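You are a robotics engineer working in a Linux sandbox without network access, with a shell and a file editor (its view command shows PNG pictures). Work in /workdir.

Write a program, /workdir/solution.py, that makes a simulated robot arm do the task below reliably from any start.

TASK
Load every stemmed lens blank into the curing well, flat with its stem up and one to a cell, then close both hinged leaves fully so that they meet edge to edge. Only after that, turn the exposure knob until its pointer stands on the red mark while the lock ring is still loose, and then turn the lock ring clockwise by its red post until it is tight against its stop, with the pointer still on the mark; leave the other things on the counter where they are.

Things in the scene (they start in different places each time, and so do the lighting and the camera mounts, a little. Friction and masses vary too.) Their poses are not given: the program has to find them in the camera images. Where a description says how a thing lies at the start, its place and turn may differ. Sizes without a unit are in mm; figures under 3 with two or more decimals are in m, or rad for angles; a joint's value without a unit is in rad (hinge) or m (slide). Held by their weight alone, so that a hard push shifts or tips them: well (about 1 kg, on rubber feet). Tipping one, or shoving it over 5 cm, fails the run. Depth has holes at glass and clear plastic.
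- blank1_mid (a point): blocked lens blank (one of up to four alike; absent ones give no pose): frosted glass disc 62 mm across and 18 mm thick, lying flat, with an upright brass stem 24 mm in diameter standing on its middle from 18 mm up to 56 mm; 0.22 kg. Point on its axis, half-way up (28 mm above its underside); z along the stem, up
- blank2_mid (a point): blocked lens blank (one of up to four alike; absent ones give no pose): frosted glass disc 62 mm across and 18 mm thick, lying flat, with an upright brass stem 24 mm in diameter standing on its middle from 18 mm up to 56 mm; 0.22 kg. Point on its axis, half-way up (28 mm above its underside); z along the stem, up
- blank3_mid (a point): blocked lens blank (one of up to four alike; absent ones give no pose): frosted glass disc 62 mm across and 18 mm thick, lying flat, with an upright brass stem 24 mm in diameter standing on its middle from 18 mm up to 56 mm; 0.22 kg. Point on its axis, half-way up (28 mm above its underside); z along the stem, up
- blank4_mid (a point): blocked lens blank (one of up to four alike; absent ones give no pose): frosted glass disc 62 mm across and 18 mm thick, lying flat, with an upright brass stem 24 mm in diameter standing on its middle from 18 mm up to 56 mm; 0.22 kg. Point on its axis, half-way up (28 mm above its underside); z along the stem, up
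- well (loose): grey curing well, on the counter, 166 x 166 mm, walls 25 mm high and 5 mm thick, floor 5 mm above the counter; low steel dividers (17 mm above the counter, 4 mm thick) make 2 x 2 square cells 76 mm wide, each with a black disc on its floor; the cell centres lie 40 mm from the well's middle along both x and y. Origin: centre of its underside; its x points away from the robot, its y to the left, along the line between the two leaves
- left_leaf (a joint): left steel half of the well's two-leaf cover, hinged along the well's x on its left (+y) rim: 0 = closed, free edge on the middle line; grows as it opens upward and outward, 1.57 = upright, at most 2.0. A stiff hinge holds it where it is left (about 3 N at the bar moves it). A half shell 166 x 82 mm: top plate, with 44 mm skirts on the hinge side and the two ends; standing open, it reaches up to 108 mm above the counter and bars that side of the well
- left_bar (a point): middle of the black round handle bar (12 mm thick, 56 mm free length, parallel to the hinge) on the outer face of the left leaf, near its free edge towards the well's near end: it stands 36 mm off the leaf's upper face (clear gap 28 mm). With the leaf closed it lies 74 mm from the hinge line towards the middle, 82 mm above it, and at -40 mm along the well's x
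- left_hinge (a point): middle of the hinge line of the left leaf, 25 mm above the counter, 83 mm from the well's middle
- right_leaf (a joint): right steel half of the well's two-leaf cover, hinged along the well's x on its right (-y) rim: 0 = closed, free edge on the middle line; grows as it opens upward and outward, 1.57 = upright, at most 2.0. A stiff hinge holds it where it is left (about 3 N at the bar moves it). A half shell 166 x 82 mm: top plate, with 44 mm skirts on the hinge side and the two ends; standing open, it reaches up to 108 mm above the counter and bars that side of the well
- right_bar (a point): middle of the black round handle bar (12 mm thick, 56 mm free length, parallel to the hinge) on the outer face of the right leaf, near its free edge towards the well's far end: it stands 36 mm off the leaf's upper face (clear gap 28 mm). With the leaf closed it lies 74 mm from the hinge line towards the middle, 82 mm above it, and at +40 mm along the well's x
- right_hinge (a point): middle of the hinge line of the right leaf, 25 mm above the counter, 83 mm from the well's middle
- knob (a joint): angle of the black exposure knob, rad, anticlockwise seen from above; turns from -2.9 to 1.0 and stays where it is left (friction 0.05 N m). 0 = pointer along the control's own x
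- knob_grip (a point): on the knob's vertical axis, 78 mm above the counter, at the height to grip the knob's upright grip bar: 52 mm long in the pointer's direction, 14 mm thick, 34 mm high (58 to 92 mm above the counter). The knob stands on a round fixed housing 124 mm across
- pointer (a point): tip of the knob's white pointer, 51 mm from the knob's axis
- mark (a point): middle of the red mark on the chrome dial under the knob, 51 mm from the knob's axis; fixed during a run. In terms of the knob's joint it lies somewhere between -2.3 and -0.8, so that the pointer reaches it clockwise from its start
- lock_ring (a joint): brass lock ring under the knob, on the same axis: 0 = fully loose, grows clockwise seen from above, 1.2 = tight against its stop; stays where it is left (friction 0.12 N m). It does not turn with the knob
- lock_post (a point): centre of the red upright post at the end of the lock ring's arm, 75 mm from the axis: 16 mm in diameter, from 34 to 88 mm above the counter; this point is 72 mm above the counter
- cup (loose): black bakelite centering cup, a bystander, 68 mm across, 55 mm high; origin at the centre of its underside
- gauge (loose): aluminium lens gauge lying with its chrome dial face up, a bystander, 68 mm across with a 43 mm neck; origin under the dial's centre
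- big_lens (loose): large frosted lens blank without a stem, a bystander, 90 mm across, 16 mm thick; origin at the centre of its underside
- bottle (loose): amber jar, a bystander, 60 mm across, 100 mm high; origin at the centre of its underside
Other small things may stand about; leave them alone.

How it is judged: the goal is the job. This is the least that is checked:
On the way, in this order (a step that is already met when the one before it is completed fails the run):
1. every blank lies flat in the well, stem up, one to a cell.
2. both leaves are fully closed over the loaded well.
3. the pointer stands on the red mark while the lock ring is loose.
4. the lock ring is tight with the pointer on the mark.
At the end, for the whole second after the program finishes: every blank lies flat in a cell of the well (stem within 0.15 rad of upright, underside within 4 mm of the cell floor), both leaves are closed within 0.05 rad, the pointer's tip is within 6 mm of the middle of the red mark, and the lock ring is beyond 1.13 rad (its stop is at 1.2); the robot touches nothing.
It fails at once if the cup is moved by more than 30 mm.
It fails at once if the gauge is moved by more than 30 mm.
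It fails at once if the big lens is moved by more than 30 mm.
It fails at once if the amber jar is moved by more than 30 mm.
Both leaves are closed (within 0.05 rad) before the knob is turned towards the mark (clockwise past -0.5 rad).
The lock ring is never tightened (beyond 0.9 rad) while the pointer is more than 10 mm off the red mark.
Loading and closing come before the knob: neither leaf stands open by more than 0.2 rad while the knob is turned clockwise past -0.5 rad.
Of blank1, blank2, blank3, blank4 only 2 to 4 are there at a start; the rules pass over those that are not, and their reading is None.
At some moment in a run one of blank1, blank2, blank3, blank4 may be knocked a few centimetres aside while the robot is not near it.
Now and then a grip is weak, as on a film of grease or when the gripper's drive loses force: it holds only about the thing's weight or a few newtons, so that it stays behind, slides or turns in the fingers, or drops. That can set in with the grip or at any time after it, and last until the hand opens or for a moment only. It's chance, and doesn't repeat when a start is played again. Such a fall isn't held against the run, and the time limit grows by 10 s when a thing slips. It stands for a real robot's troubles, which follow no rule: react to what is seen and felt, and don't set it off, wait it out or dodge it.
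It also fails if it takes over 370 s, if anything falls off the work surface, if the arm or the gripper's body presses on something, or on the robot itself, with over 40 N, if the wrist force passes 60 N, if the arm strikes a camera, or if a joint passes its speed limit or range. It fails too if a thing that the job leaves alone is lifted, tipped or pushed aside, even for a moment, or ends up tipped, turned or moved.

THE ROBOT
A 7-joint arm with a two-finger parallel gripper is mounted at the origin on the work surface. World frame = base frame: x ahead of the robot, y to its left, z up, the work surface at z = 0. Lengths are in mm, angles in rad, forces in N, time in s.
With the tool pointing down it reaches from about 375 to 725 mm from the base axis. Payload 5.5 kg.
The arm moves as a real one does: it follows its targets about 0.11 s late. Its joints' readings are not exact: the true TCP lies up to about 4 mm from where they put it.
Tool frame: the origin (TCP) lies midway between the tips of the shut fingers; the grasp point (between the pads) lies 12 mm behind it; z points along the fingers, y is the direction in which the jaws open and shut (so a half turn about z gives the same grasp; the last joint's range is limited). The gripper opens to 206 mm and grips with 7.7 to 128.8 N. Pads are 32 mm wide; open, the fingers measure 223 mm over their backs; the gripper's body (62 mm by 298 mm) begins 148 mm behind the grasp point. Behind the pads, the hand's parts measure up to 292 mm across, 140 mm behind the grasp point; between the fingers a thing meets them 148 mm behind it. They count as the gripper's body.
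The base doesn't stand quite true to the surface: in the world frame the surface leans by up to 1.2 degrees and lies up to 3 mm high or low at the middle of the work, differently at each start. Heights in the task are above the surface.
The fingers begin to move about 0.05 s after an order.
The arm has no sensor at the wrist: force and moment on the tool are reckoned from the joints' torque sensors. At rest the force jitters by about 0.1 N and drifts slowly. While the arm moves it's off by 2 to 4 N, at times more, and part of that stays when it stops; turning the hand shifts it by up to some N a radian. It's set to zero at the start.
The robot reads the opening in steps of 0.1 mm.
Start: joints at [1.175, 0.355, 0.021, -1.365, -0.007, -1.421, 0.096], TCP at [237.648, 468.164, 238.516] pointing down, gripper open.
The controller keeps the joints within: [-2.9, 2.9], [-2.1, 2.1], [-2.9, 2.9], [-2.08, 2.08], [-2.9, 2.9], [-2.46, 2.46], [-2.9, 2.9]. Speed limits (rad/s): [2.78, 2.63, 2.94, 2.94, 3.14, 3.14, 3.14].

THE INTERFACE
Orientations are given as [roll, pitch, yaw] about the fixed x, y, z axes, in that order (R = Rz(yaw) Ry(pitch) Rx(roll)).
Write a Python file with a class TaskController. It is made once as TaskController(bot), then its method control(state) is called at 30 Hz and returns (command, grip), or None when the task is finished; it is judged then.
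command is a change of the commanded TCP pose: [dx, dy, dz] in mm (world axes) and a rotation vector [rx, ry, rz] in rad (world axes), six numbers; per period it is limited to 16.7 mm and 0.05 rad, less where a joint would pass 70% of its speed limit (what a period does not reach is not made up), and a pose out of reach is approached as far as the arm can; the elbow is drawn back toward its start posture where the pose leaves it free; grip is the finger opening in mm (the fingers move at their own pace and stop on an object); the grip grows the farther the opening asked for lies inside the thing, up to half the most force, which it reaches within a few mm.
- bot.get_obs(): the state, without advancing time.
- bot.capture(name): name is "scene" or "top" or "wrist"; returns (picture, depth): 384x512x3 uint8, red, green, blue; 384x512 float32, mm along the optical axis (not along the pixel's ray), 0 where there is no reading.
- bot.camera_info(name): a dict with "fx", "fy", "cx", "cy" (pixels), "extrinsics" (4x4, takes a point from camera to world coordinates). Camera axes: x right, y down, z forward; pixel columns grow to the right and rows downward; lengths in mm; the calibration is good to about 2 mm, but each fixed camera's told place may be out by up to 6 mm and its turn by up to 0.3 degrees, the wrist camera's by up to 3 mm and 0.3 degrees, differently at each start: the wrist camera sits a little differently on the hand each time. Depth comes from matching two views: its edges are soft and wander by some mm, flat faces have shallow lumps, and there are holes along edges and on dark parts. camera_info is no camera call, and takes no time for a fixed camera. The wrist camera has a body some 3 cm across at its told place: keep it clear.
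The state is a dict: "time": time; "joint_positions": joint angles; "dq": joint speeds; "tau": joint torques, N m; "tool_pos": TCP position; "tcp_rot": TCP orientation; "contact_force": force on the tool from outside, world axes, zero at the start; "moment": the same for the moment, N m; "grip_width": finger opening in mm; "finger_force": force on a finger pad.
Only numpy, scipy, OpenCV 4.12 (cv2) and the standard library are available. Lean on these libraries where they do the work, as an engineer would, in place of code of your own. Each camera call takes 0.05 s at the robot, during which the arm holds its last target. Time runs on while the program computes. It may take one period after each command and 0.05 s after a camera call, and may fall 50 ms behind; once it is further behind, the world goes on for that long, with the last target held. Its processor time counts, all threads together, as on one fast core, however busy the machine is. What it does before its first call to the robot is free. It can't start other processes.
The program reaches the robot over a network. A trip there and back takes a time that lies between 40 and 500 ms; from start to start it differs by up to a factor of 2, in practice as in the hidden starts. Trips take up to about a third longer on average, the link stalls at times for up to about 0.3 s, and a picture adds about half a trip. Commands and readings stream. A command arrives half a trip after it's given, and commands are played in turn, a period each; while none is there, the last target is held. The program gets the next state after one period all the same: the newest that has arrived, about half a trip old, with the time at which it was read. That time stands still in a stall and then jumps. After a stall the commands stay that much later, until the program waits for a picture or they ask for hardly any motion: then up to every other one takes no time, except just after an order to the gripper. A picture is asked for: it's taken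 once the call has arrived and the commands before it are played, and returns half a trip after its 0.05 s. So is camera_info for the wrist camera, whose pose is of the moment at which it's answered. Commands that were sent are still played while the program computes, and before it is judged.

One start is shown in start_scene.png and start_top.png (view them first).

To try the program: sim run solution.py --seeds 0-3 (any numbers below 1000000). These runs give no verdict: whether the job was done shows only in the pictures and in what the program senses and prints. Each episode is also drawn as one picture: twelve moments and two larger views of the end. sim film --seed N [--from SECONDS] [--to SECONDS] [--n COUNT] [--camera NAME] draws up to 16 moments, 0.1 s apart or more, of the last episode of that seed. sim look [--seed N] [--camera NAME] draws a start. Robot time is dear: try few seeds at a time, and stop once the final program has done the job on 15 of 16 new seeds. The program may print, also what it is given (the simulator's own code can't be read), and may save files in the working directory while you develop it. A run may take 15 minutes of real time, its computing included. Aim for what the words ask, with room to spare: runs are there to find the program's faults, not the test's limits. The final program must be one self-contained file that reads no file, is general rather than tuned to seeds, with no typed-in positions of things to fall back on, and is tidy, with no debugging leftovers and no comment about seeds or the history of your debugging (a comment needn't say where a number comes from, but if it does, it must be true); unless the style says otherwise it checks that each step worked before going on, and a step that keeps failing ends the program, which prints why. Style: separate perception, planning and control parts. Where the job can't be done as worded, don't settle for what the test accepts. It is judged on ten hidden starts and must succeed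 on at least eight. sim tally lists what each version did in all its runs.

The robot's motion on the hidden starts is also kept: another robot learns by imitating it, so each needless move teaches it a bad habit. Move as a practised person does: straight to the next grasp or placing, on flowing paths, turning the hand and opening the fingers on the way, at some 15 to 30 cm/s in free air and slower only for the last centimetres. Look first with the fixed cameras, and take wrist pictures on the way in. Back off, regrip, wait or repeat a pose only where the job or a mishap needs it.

View /workdir/start_scene.png

View /workdir/start_top.png

```bash
cd /workdir; ls -la; sim --help; sim run --help; sim film --help; sim look --help; nproc; python3 -V; python3 -c "import matplotlib; print(1)"
```

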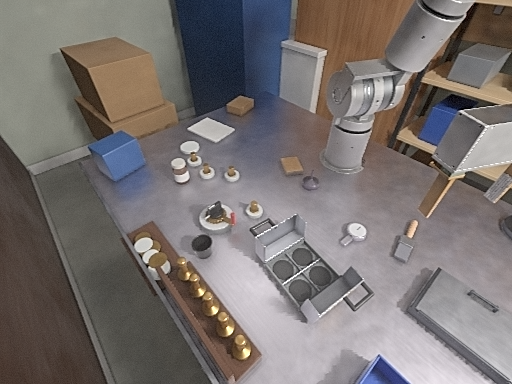

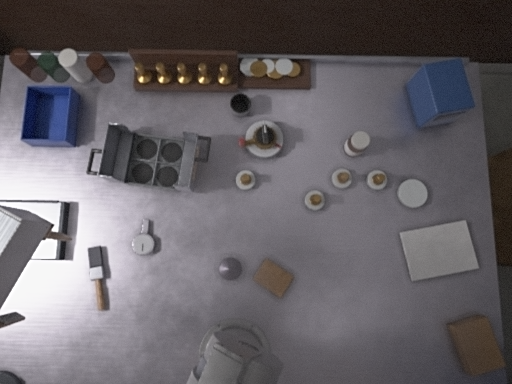

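```text
total 580
drwxr-xr-x  3 agent agent   4096 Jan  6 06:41 .
drwxr-xr-x 23 root  root    4096 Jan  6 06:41 ..
drwxr-xr-x  2 agent agent   4096 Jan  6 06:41 pics
-rw-r--r--  1 agent agent 313423 Jan  1  1970 start_scene.png
-rw-r--r--  1 agent agent 263350 Jan  1  1970 start_top.png
usage: sim [-h] {run,look,film,tally} ...

positional arguments:
  {run,look,film,tally}

options:
  -h, --help            show this help message and exit
usage: sim run [-h] [--seeds SEEDS] [--film] program

positional arguments:
  program

options:
  -h, --help     show this help message and exit
  --seeds SEEDS
  --film
usage: sim film [-h] [--seed SEED] [--from START] [--to STOP] [--n N]
                [--camera CAMERA]

options:
  -h, --help       show this help message and exit
  --seed SEED
  --from START
  --to STOP
  --n N
  --camera CAMERA
usage: sim look [-h] [--seed SEED] [--camera CAMERA]

options:
  -h, --help       show this help message and exit
  --seed SEED
  --camera CAMERA
4
Python 3.13.15
Traceback (most recent call last):
  File "<string>", line 1, in <module>
    import matplotlib; print(1)
    ^^^^^^^^^^^^^^^^^
ModuleNotFoundError: No module named 'matplotlib'
```

```bash
cd /workdir; mkdir -p d; cat > probe.py <<'E'
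import numpy as np, pickle, time, os
class TaskController:
    def __init__(s,bot):
        s.bot=bot; d={}
        d['obs']=bot.get_obs()
        for n in ['top','scene','wrist']:
            t=bot.get_obs()['time']
            d[n]=bot.capture(n); t1=bot.get_obs()['time']; d[n+'_i']=bot.camera_info(n)
            print(n,t,t1,bot.get_obs()['time'])
        k=len([f for f in os.listdir('/workdir/d') if f.startswith('s_')])
        pickle.dump(d,open(f'/workdir/d/s_{time.time():.3f}_{np.random.randint(1e6)}.pkl','wb'))
        print(d['obs']); 
        for n in ['top','scene','wrist']: print(d[n+'_i'])
    def control(s,st): return None
E
time sim run probe.py --seeds 0; ls d pics; sim look --seed 1 --camera top; sim tally
```

```text
seed 0: ran (2.3 s)
  peaks (forces smoothed over 0.04 s; joint_speed as a share of its limit): {'wrist_N': 0.08, 'joint_speed': 0.0}
  printed:
    top 0.0 0.2083 0.2083
    scene 0.2083 0.4833 0.4833
    wrist 0.4833 0.7667 0.925
    {'time': 0.0, 'joint_positions': array([ 1.17549548,  0.35517627,  0.02127303, -1.36592204, -0.00733067,
           -1.42151371,  0.09551057]), 'dq': array([-0.00075264, -0.00036125, -0.00059188,  0.00033846,  0.0004185 ,
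            0.00054421,  0.00028626]), 'tau': array([-1.60070518e-01, -6.49474165e+01, -3.87023660e+00,  3.77876418e+01,
           -2.20257051e+00, -3.03675351e-02,  2.11963758e-02]), 'tool_pos': array([237.43564258, 467.81619701, 238.10250714]), 'tcp_rot': array([-3.14153389e+00,  9.51384932e-04,  1.10102778e+00]), 'contact_force': array([0., 0., 0.]), 'moment': array([-0.0016267 , -0.00105221, -0.00244682]), 'finger_force': 0.0, 'grip_width': 205.547}
    {'fx': 391.8141074309445, 'fy': 391.8141074309445, 'cx': 249.68942337832905, 'cy': 189.00261572265816, 'extrinsics': array([[-2.62077513e-02, -9.79421069e-01,  2.00118774e-01,
             2.73873293e+02],
           [-9.99568513e-01,  2.83312396e-02,  7.75424467e-03,
            -6.82068817e+01],
           [-1.32642835e-02, -1.99829204e-01, -9.79740960e-01,
             1.20535811e+03],
           [ 0.00000000e+00,  0.00000000e+00,  0.00000000e+00,
             1.00000000e+00]])}
    {'fx': 259.6887047532852, 'fy': 259.6887047532852, 'cx': 254.1151372616687, 'cy': 187.63601073064558, 'extrinsics': array([[-7.50211974e-01,  4.72032899e-01, -4.62997772e-01,
             9.48099414e+02],
           [ 6.61005576e-01,  5.52291556e-01, -5.07981955e-01,
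             4.62070490e+02],
           [ 1.59255652e-02, -6.87138254e-01, -7.26352116e-01,
             8.00607871e+02],
           [ 0.00000000e+00,  0.00000000e+00,  0.00000000e+00,
             1.00000000e+00]])}
    {'fx': 277.6537398393912, 'fy': 277.6537398393912, 'cx': 252.4437038885641, 'cy': 189.29597932531746, 'extrinsics': array([[ 8.91473186e-01, -4.42472628e-01, -9.74347638e-02,
             2.65212619e+02],
           [-4.53073015e-01, -8.70915207e-01, -1.90345857e-01,
             5.43791002e+02],
           [-6.34586191e-04,  2.13833289e-01, -9.76869961e-01,
             4.95700833e+02],
           [ 0.00000000e+00,  0.00000000e+00,  0.00000000e+00,
             1.00000000e+00]])}
1 run
d:
s_1799217744.710_99658.pkl

pics:
picture: /workdir/pics/look_1.png
version 1, probe.py: 1 runs, on seeds 0; peak wrist force 0 N, highest fall 0 mm, largest shift of a thing to be left alone 0 mm
The program as it stands hasn't run.

real	0m6.799s
user	0m0.054s
sys	0m0.008s
```

```bash
cd /workdir; mv d/s_*.pkl d/s0.pkl; for i in 1 2 3 4 5 6 7; do sim run probe.py --seeds $i >/dev/null; mv d/s_*.pkl d/s$i.pkl; done
cat > v.py <<'E'
import pickle,numpy as np,cv2
for n in ['top','scene']:
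    ims=[pickle.load(open(f'd/s{i}.pkl','rb'))[n][0][:,:,::-1] for i in range(8)]
    cv2.imwrite(f'pics/a_{n}.png',np.vstack([np.hstack(ims[i:i+3]+[ims[0]*0]*(3-len(ims[i:i+3]))) for i in (0,3,6)]))
d=pickle.load(open('d/s0.pkl','rb'))
r=[]
for n in ['top','scene','wrist']:
    D=d[n][1]; lo,hi=np.percentile(D[D>0],[2,80]); c=cv2.applyColorMap(np.clip((D-lo)/(hi-lo)*255,0,255).astype('u1'),cv2.COLORMAP_TURBO); c[D==0]=0
    r.append(np.vstack([d[n][0][:,:,::-1],c]))
cv2.imwrite('pics/b.png',np.hstack(r))
E
python3 v.py
```

View /workdir/pics/a_top.png

View /workdir/pics/a_scene.png

View /workdir/pics/b.png

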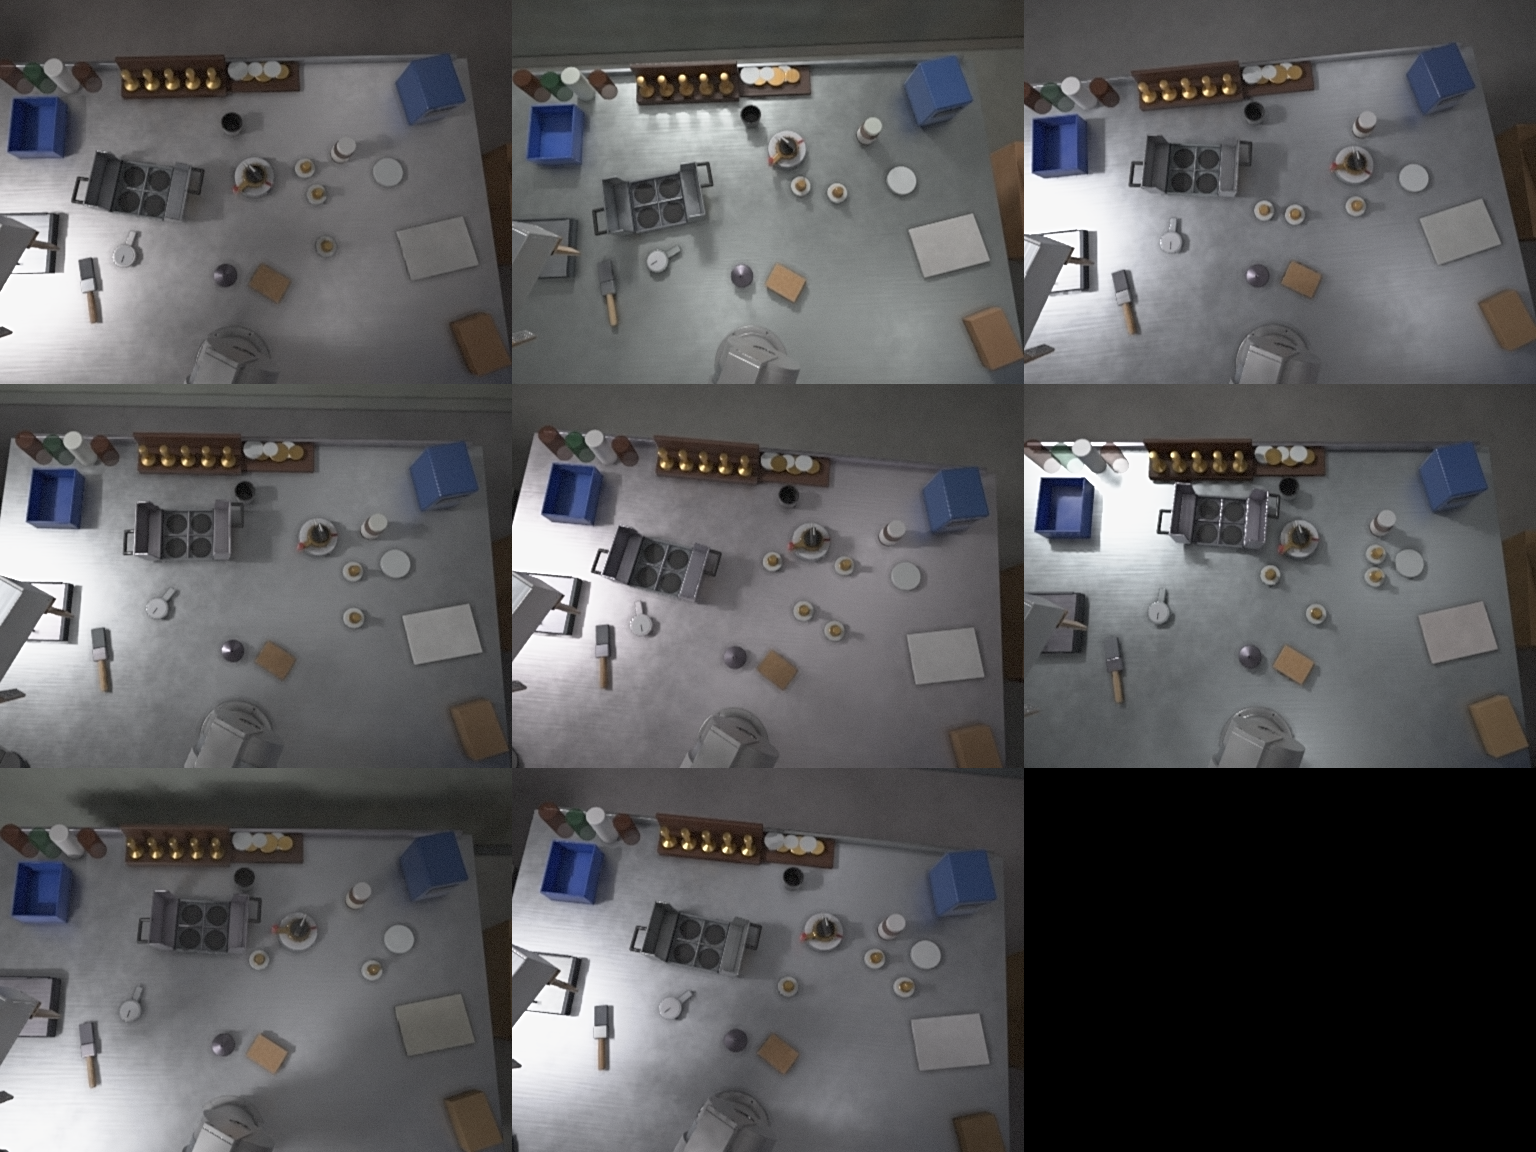

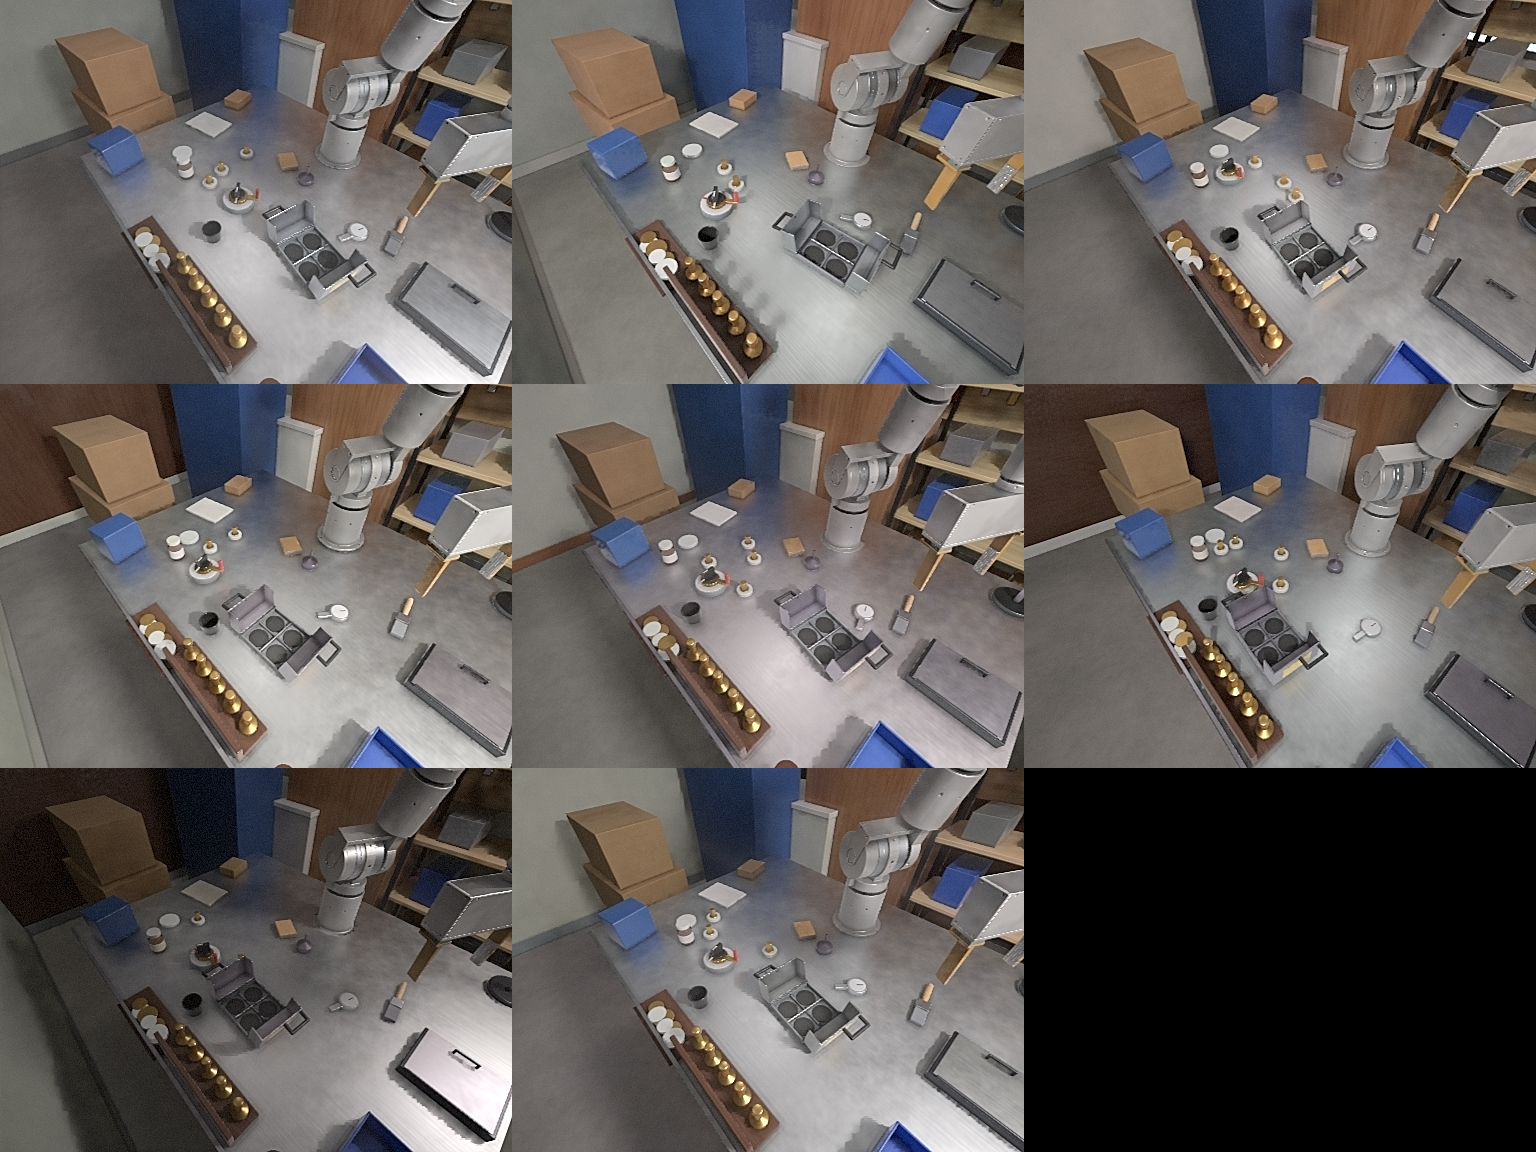

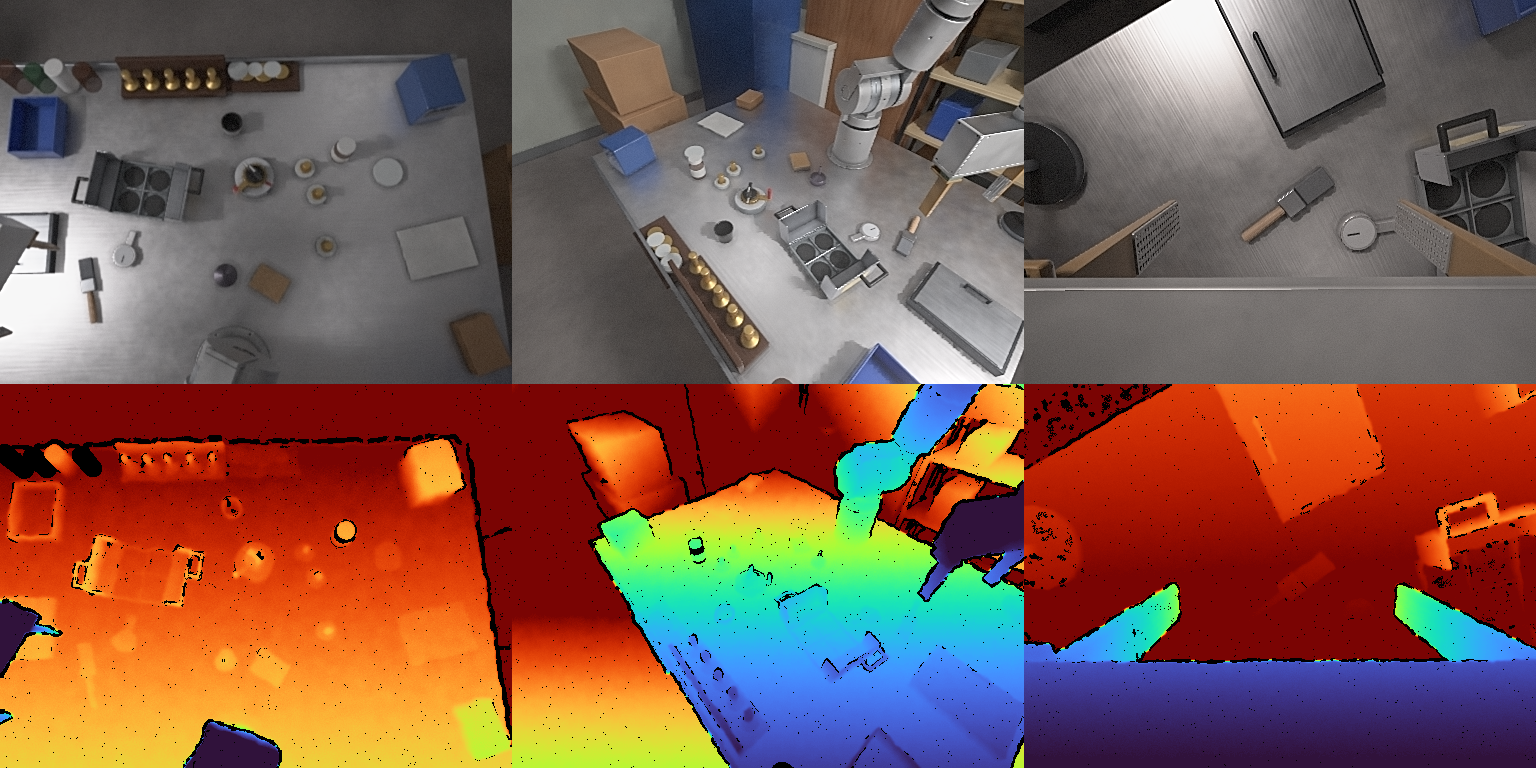

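```bash
cd /workdir; cat > u.py <<'E'
import pickle,numpy as np,cv2
from scipy.spatial.transform import Rotation as Rot
def cloud(D,i,E=None):
    E=np.array(i['extrinsics']) if E is None else E
    v,u=np.mgrid[:384,:512]
    P=np.dstack([(u-i['cx'])/i['fx']*D,(v-i['cy'])/i['fy']*D,D])
    return P@E[:3,:3].T+E[:3,3]
def col(H,lo,hi):
    return cv2.applyColorMap(np.clip((H-lo)/(hi-lo)*255,0,255).astype('u1'),cv2.COLORMAP_TURBO)
E
cat > v.py <<'E'
from u import *
r=[]
for k in [0,1,5,6]:
    d=pickle.load(open(f'd/s{k}.pkl','rb'))
    im,D=d['top']; P=cloud(D,d['top_i'])
    m=(D>0)&(abs(P[...,2])<15)&(P[...,0]>200)&(P[...,0]<750)&(abs(P[...,1])<500)
    Q=P[m]
    for it in range(4):
        c=np.linalg.lstsq(np.c_[Q[:,:2],np.ones(len(Q))],Q[:,2],rcond=None)[0]
        e=Q[:,2]-Q[:,:2]@c[:2]-c[2]; Q=Q[abs(e)<2.5*e.std()]
    print(c,e.std())
    H=P[...,2]-P[...,:2]@c[:2]-c[2]
    h=col(H,-10,110);h[D==0]=0
    r.append(cv2.resize(np.hstack([im[90:270,60:430,::-1],h[90:270,60:430]]),None,fx=2.4,fy=2.4,interpolation=cv2.INTER_CUBIC))
cv2.imwrite('pics/b.png',np.vstack(r))
for k in range(8):
    d=pickle.load(open(f'd/s{k}.pkl','rb'))
    T=np.eye(4);T[:3,:3]=Rot.from_euler('xyz',d['obs']['tcp_rot']).as_matrix();T[:3,3]=d['obs']['tool_pos']
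    C=np.linalg.inv(T)@d['wrist_i']['extrinsics']; print(C[:3,3].round(1),Rot.from_matrix(C[:3,:3]).as_euler('xyz',degrees=True).round(2),d['wrist_i']['fx'],d['obs']['joint_positions'].round(2))
    if k==0:
        P=cloud(d['wrist'][1],d['wrist_i'],C)[d['wrist'][1]>0]
        P2=cloud(d['scene'][1],d['scene_i'],np.linalg.inv(T)@d['scene_i']['extrinsics'])[d['scene'][1]>0]
        o=np.zeros((700,1400,3),'u1')
        for Q,c in((P,(255,255,255)),(P2,(0,255,0))):
            Q=Q[(Q[:,2]<30)&(Q[:,2]>-300)&(abs(Q[:,1])<190)&(abs(Q[:,0])<120)]
            o[(Q[:,2]*2+620).astype(int),(Q[:,1]*2+400).astype(int)]=c
            o[(Q[:,2]*2+620).astype(int),(Q[:,0]*2+1100).astype(int)]=c
        o[620::-100,:,2]=255;o[:,::100,2]=255
        cv2.imwrite('pics/c.png',o)
E
python3 v.py
```

View /workdir/pics/b.png

View /workdir/pics/c.png

```text
[-1.49141597e-03  9.02764363e-03  1.16588709e+01] 2.422776969371681
[-1.98231395e-02  4.55599731e-03  1.03760876e+01] 3.1008904782804056
[8.80872040e-04 1.73378535e-02 1.19582842e+00] 3.0072529398791716
[-1.21000849e-02 -7.77508402e-04  9.32854177e+00] 3.0561229310895195
[  80.1   -9.6 -257.7] [-1.229e+01 -3.000e-02  9.003e+01] 277.6537398393912 [ 1.18  0.36  0.02 -1.37 -0.01 -1.42  0.1 ]
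[  80.1   -9.6 -257.7] [-1.229e+01 -3.000e-02  9.003e+01] 277.6537398393912 [ 1.18  0.36  0.02 -1.37 -0.01 -1.42  0.1 ]
[  80.1   -9.6 -257.7] [-1.229e+01 -3.000e-02  9.003e+01] 277.6537398393912 [ 1.18  0.36  0.02 -1.37 -0.01 -1.42  0.1 ]
[  80.1   -9.6 -257.7] [-1.229e+01 -3.000e-02  9.003e+01] 277.6537398393912 [ 1.18  0.36  0.02 -1.37 -0.01 -1.42  0.1 ]
[  80.1   -9.6 -257.7] [-1.229e+01 -3.000e-02  9.003e+01] 277.6537398393912 [ 1.18  0.36  0.02 -1.37 -0.01 -1.42  0.1 ]
[  80.1   -9.6 -257.7] [-1.229e+01 -3.000e-02  9.003e+01] 277.6537398393912 [ 1.18  0.36  0.02 -1.37 -0.01 -1.42  0.1 ]
[  80.1   -9.6 -257.7] [-1.229e+01 -3.000e-02  9.003e+01] 277.6537398393912 [ 1.18  0.36  0.02 -1.37 -0.01 -1.42  0.1 ]
[  80.1   -9.6 -257.7] [-1.229e+01 -3.000e-02  9.003e+01] 277.6537398393912 [ 1.18  0.36  0.02 -1.37 -0.01 -1.42  0.1 ]
```

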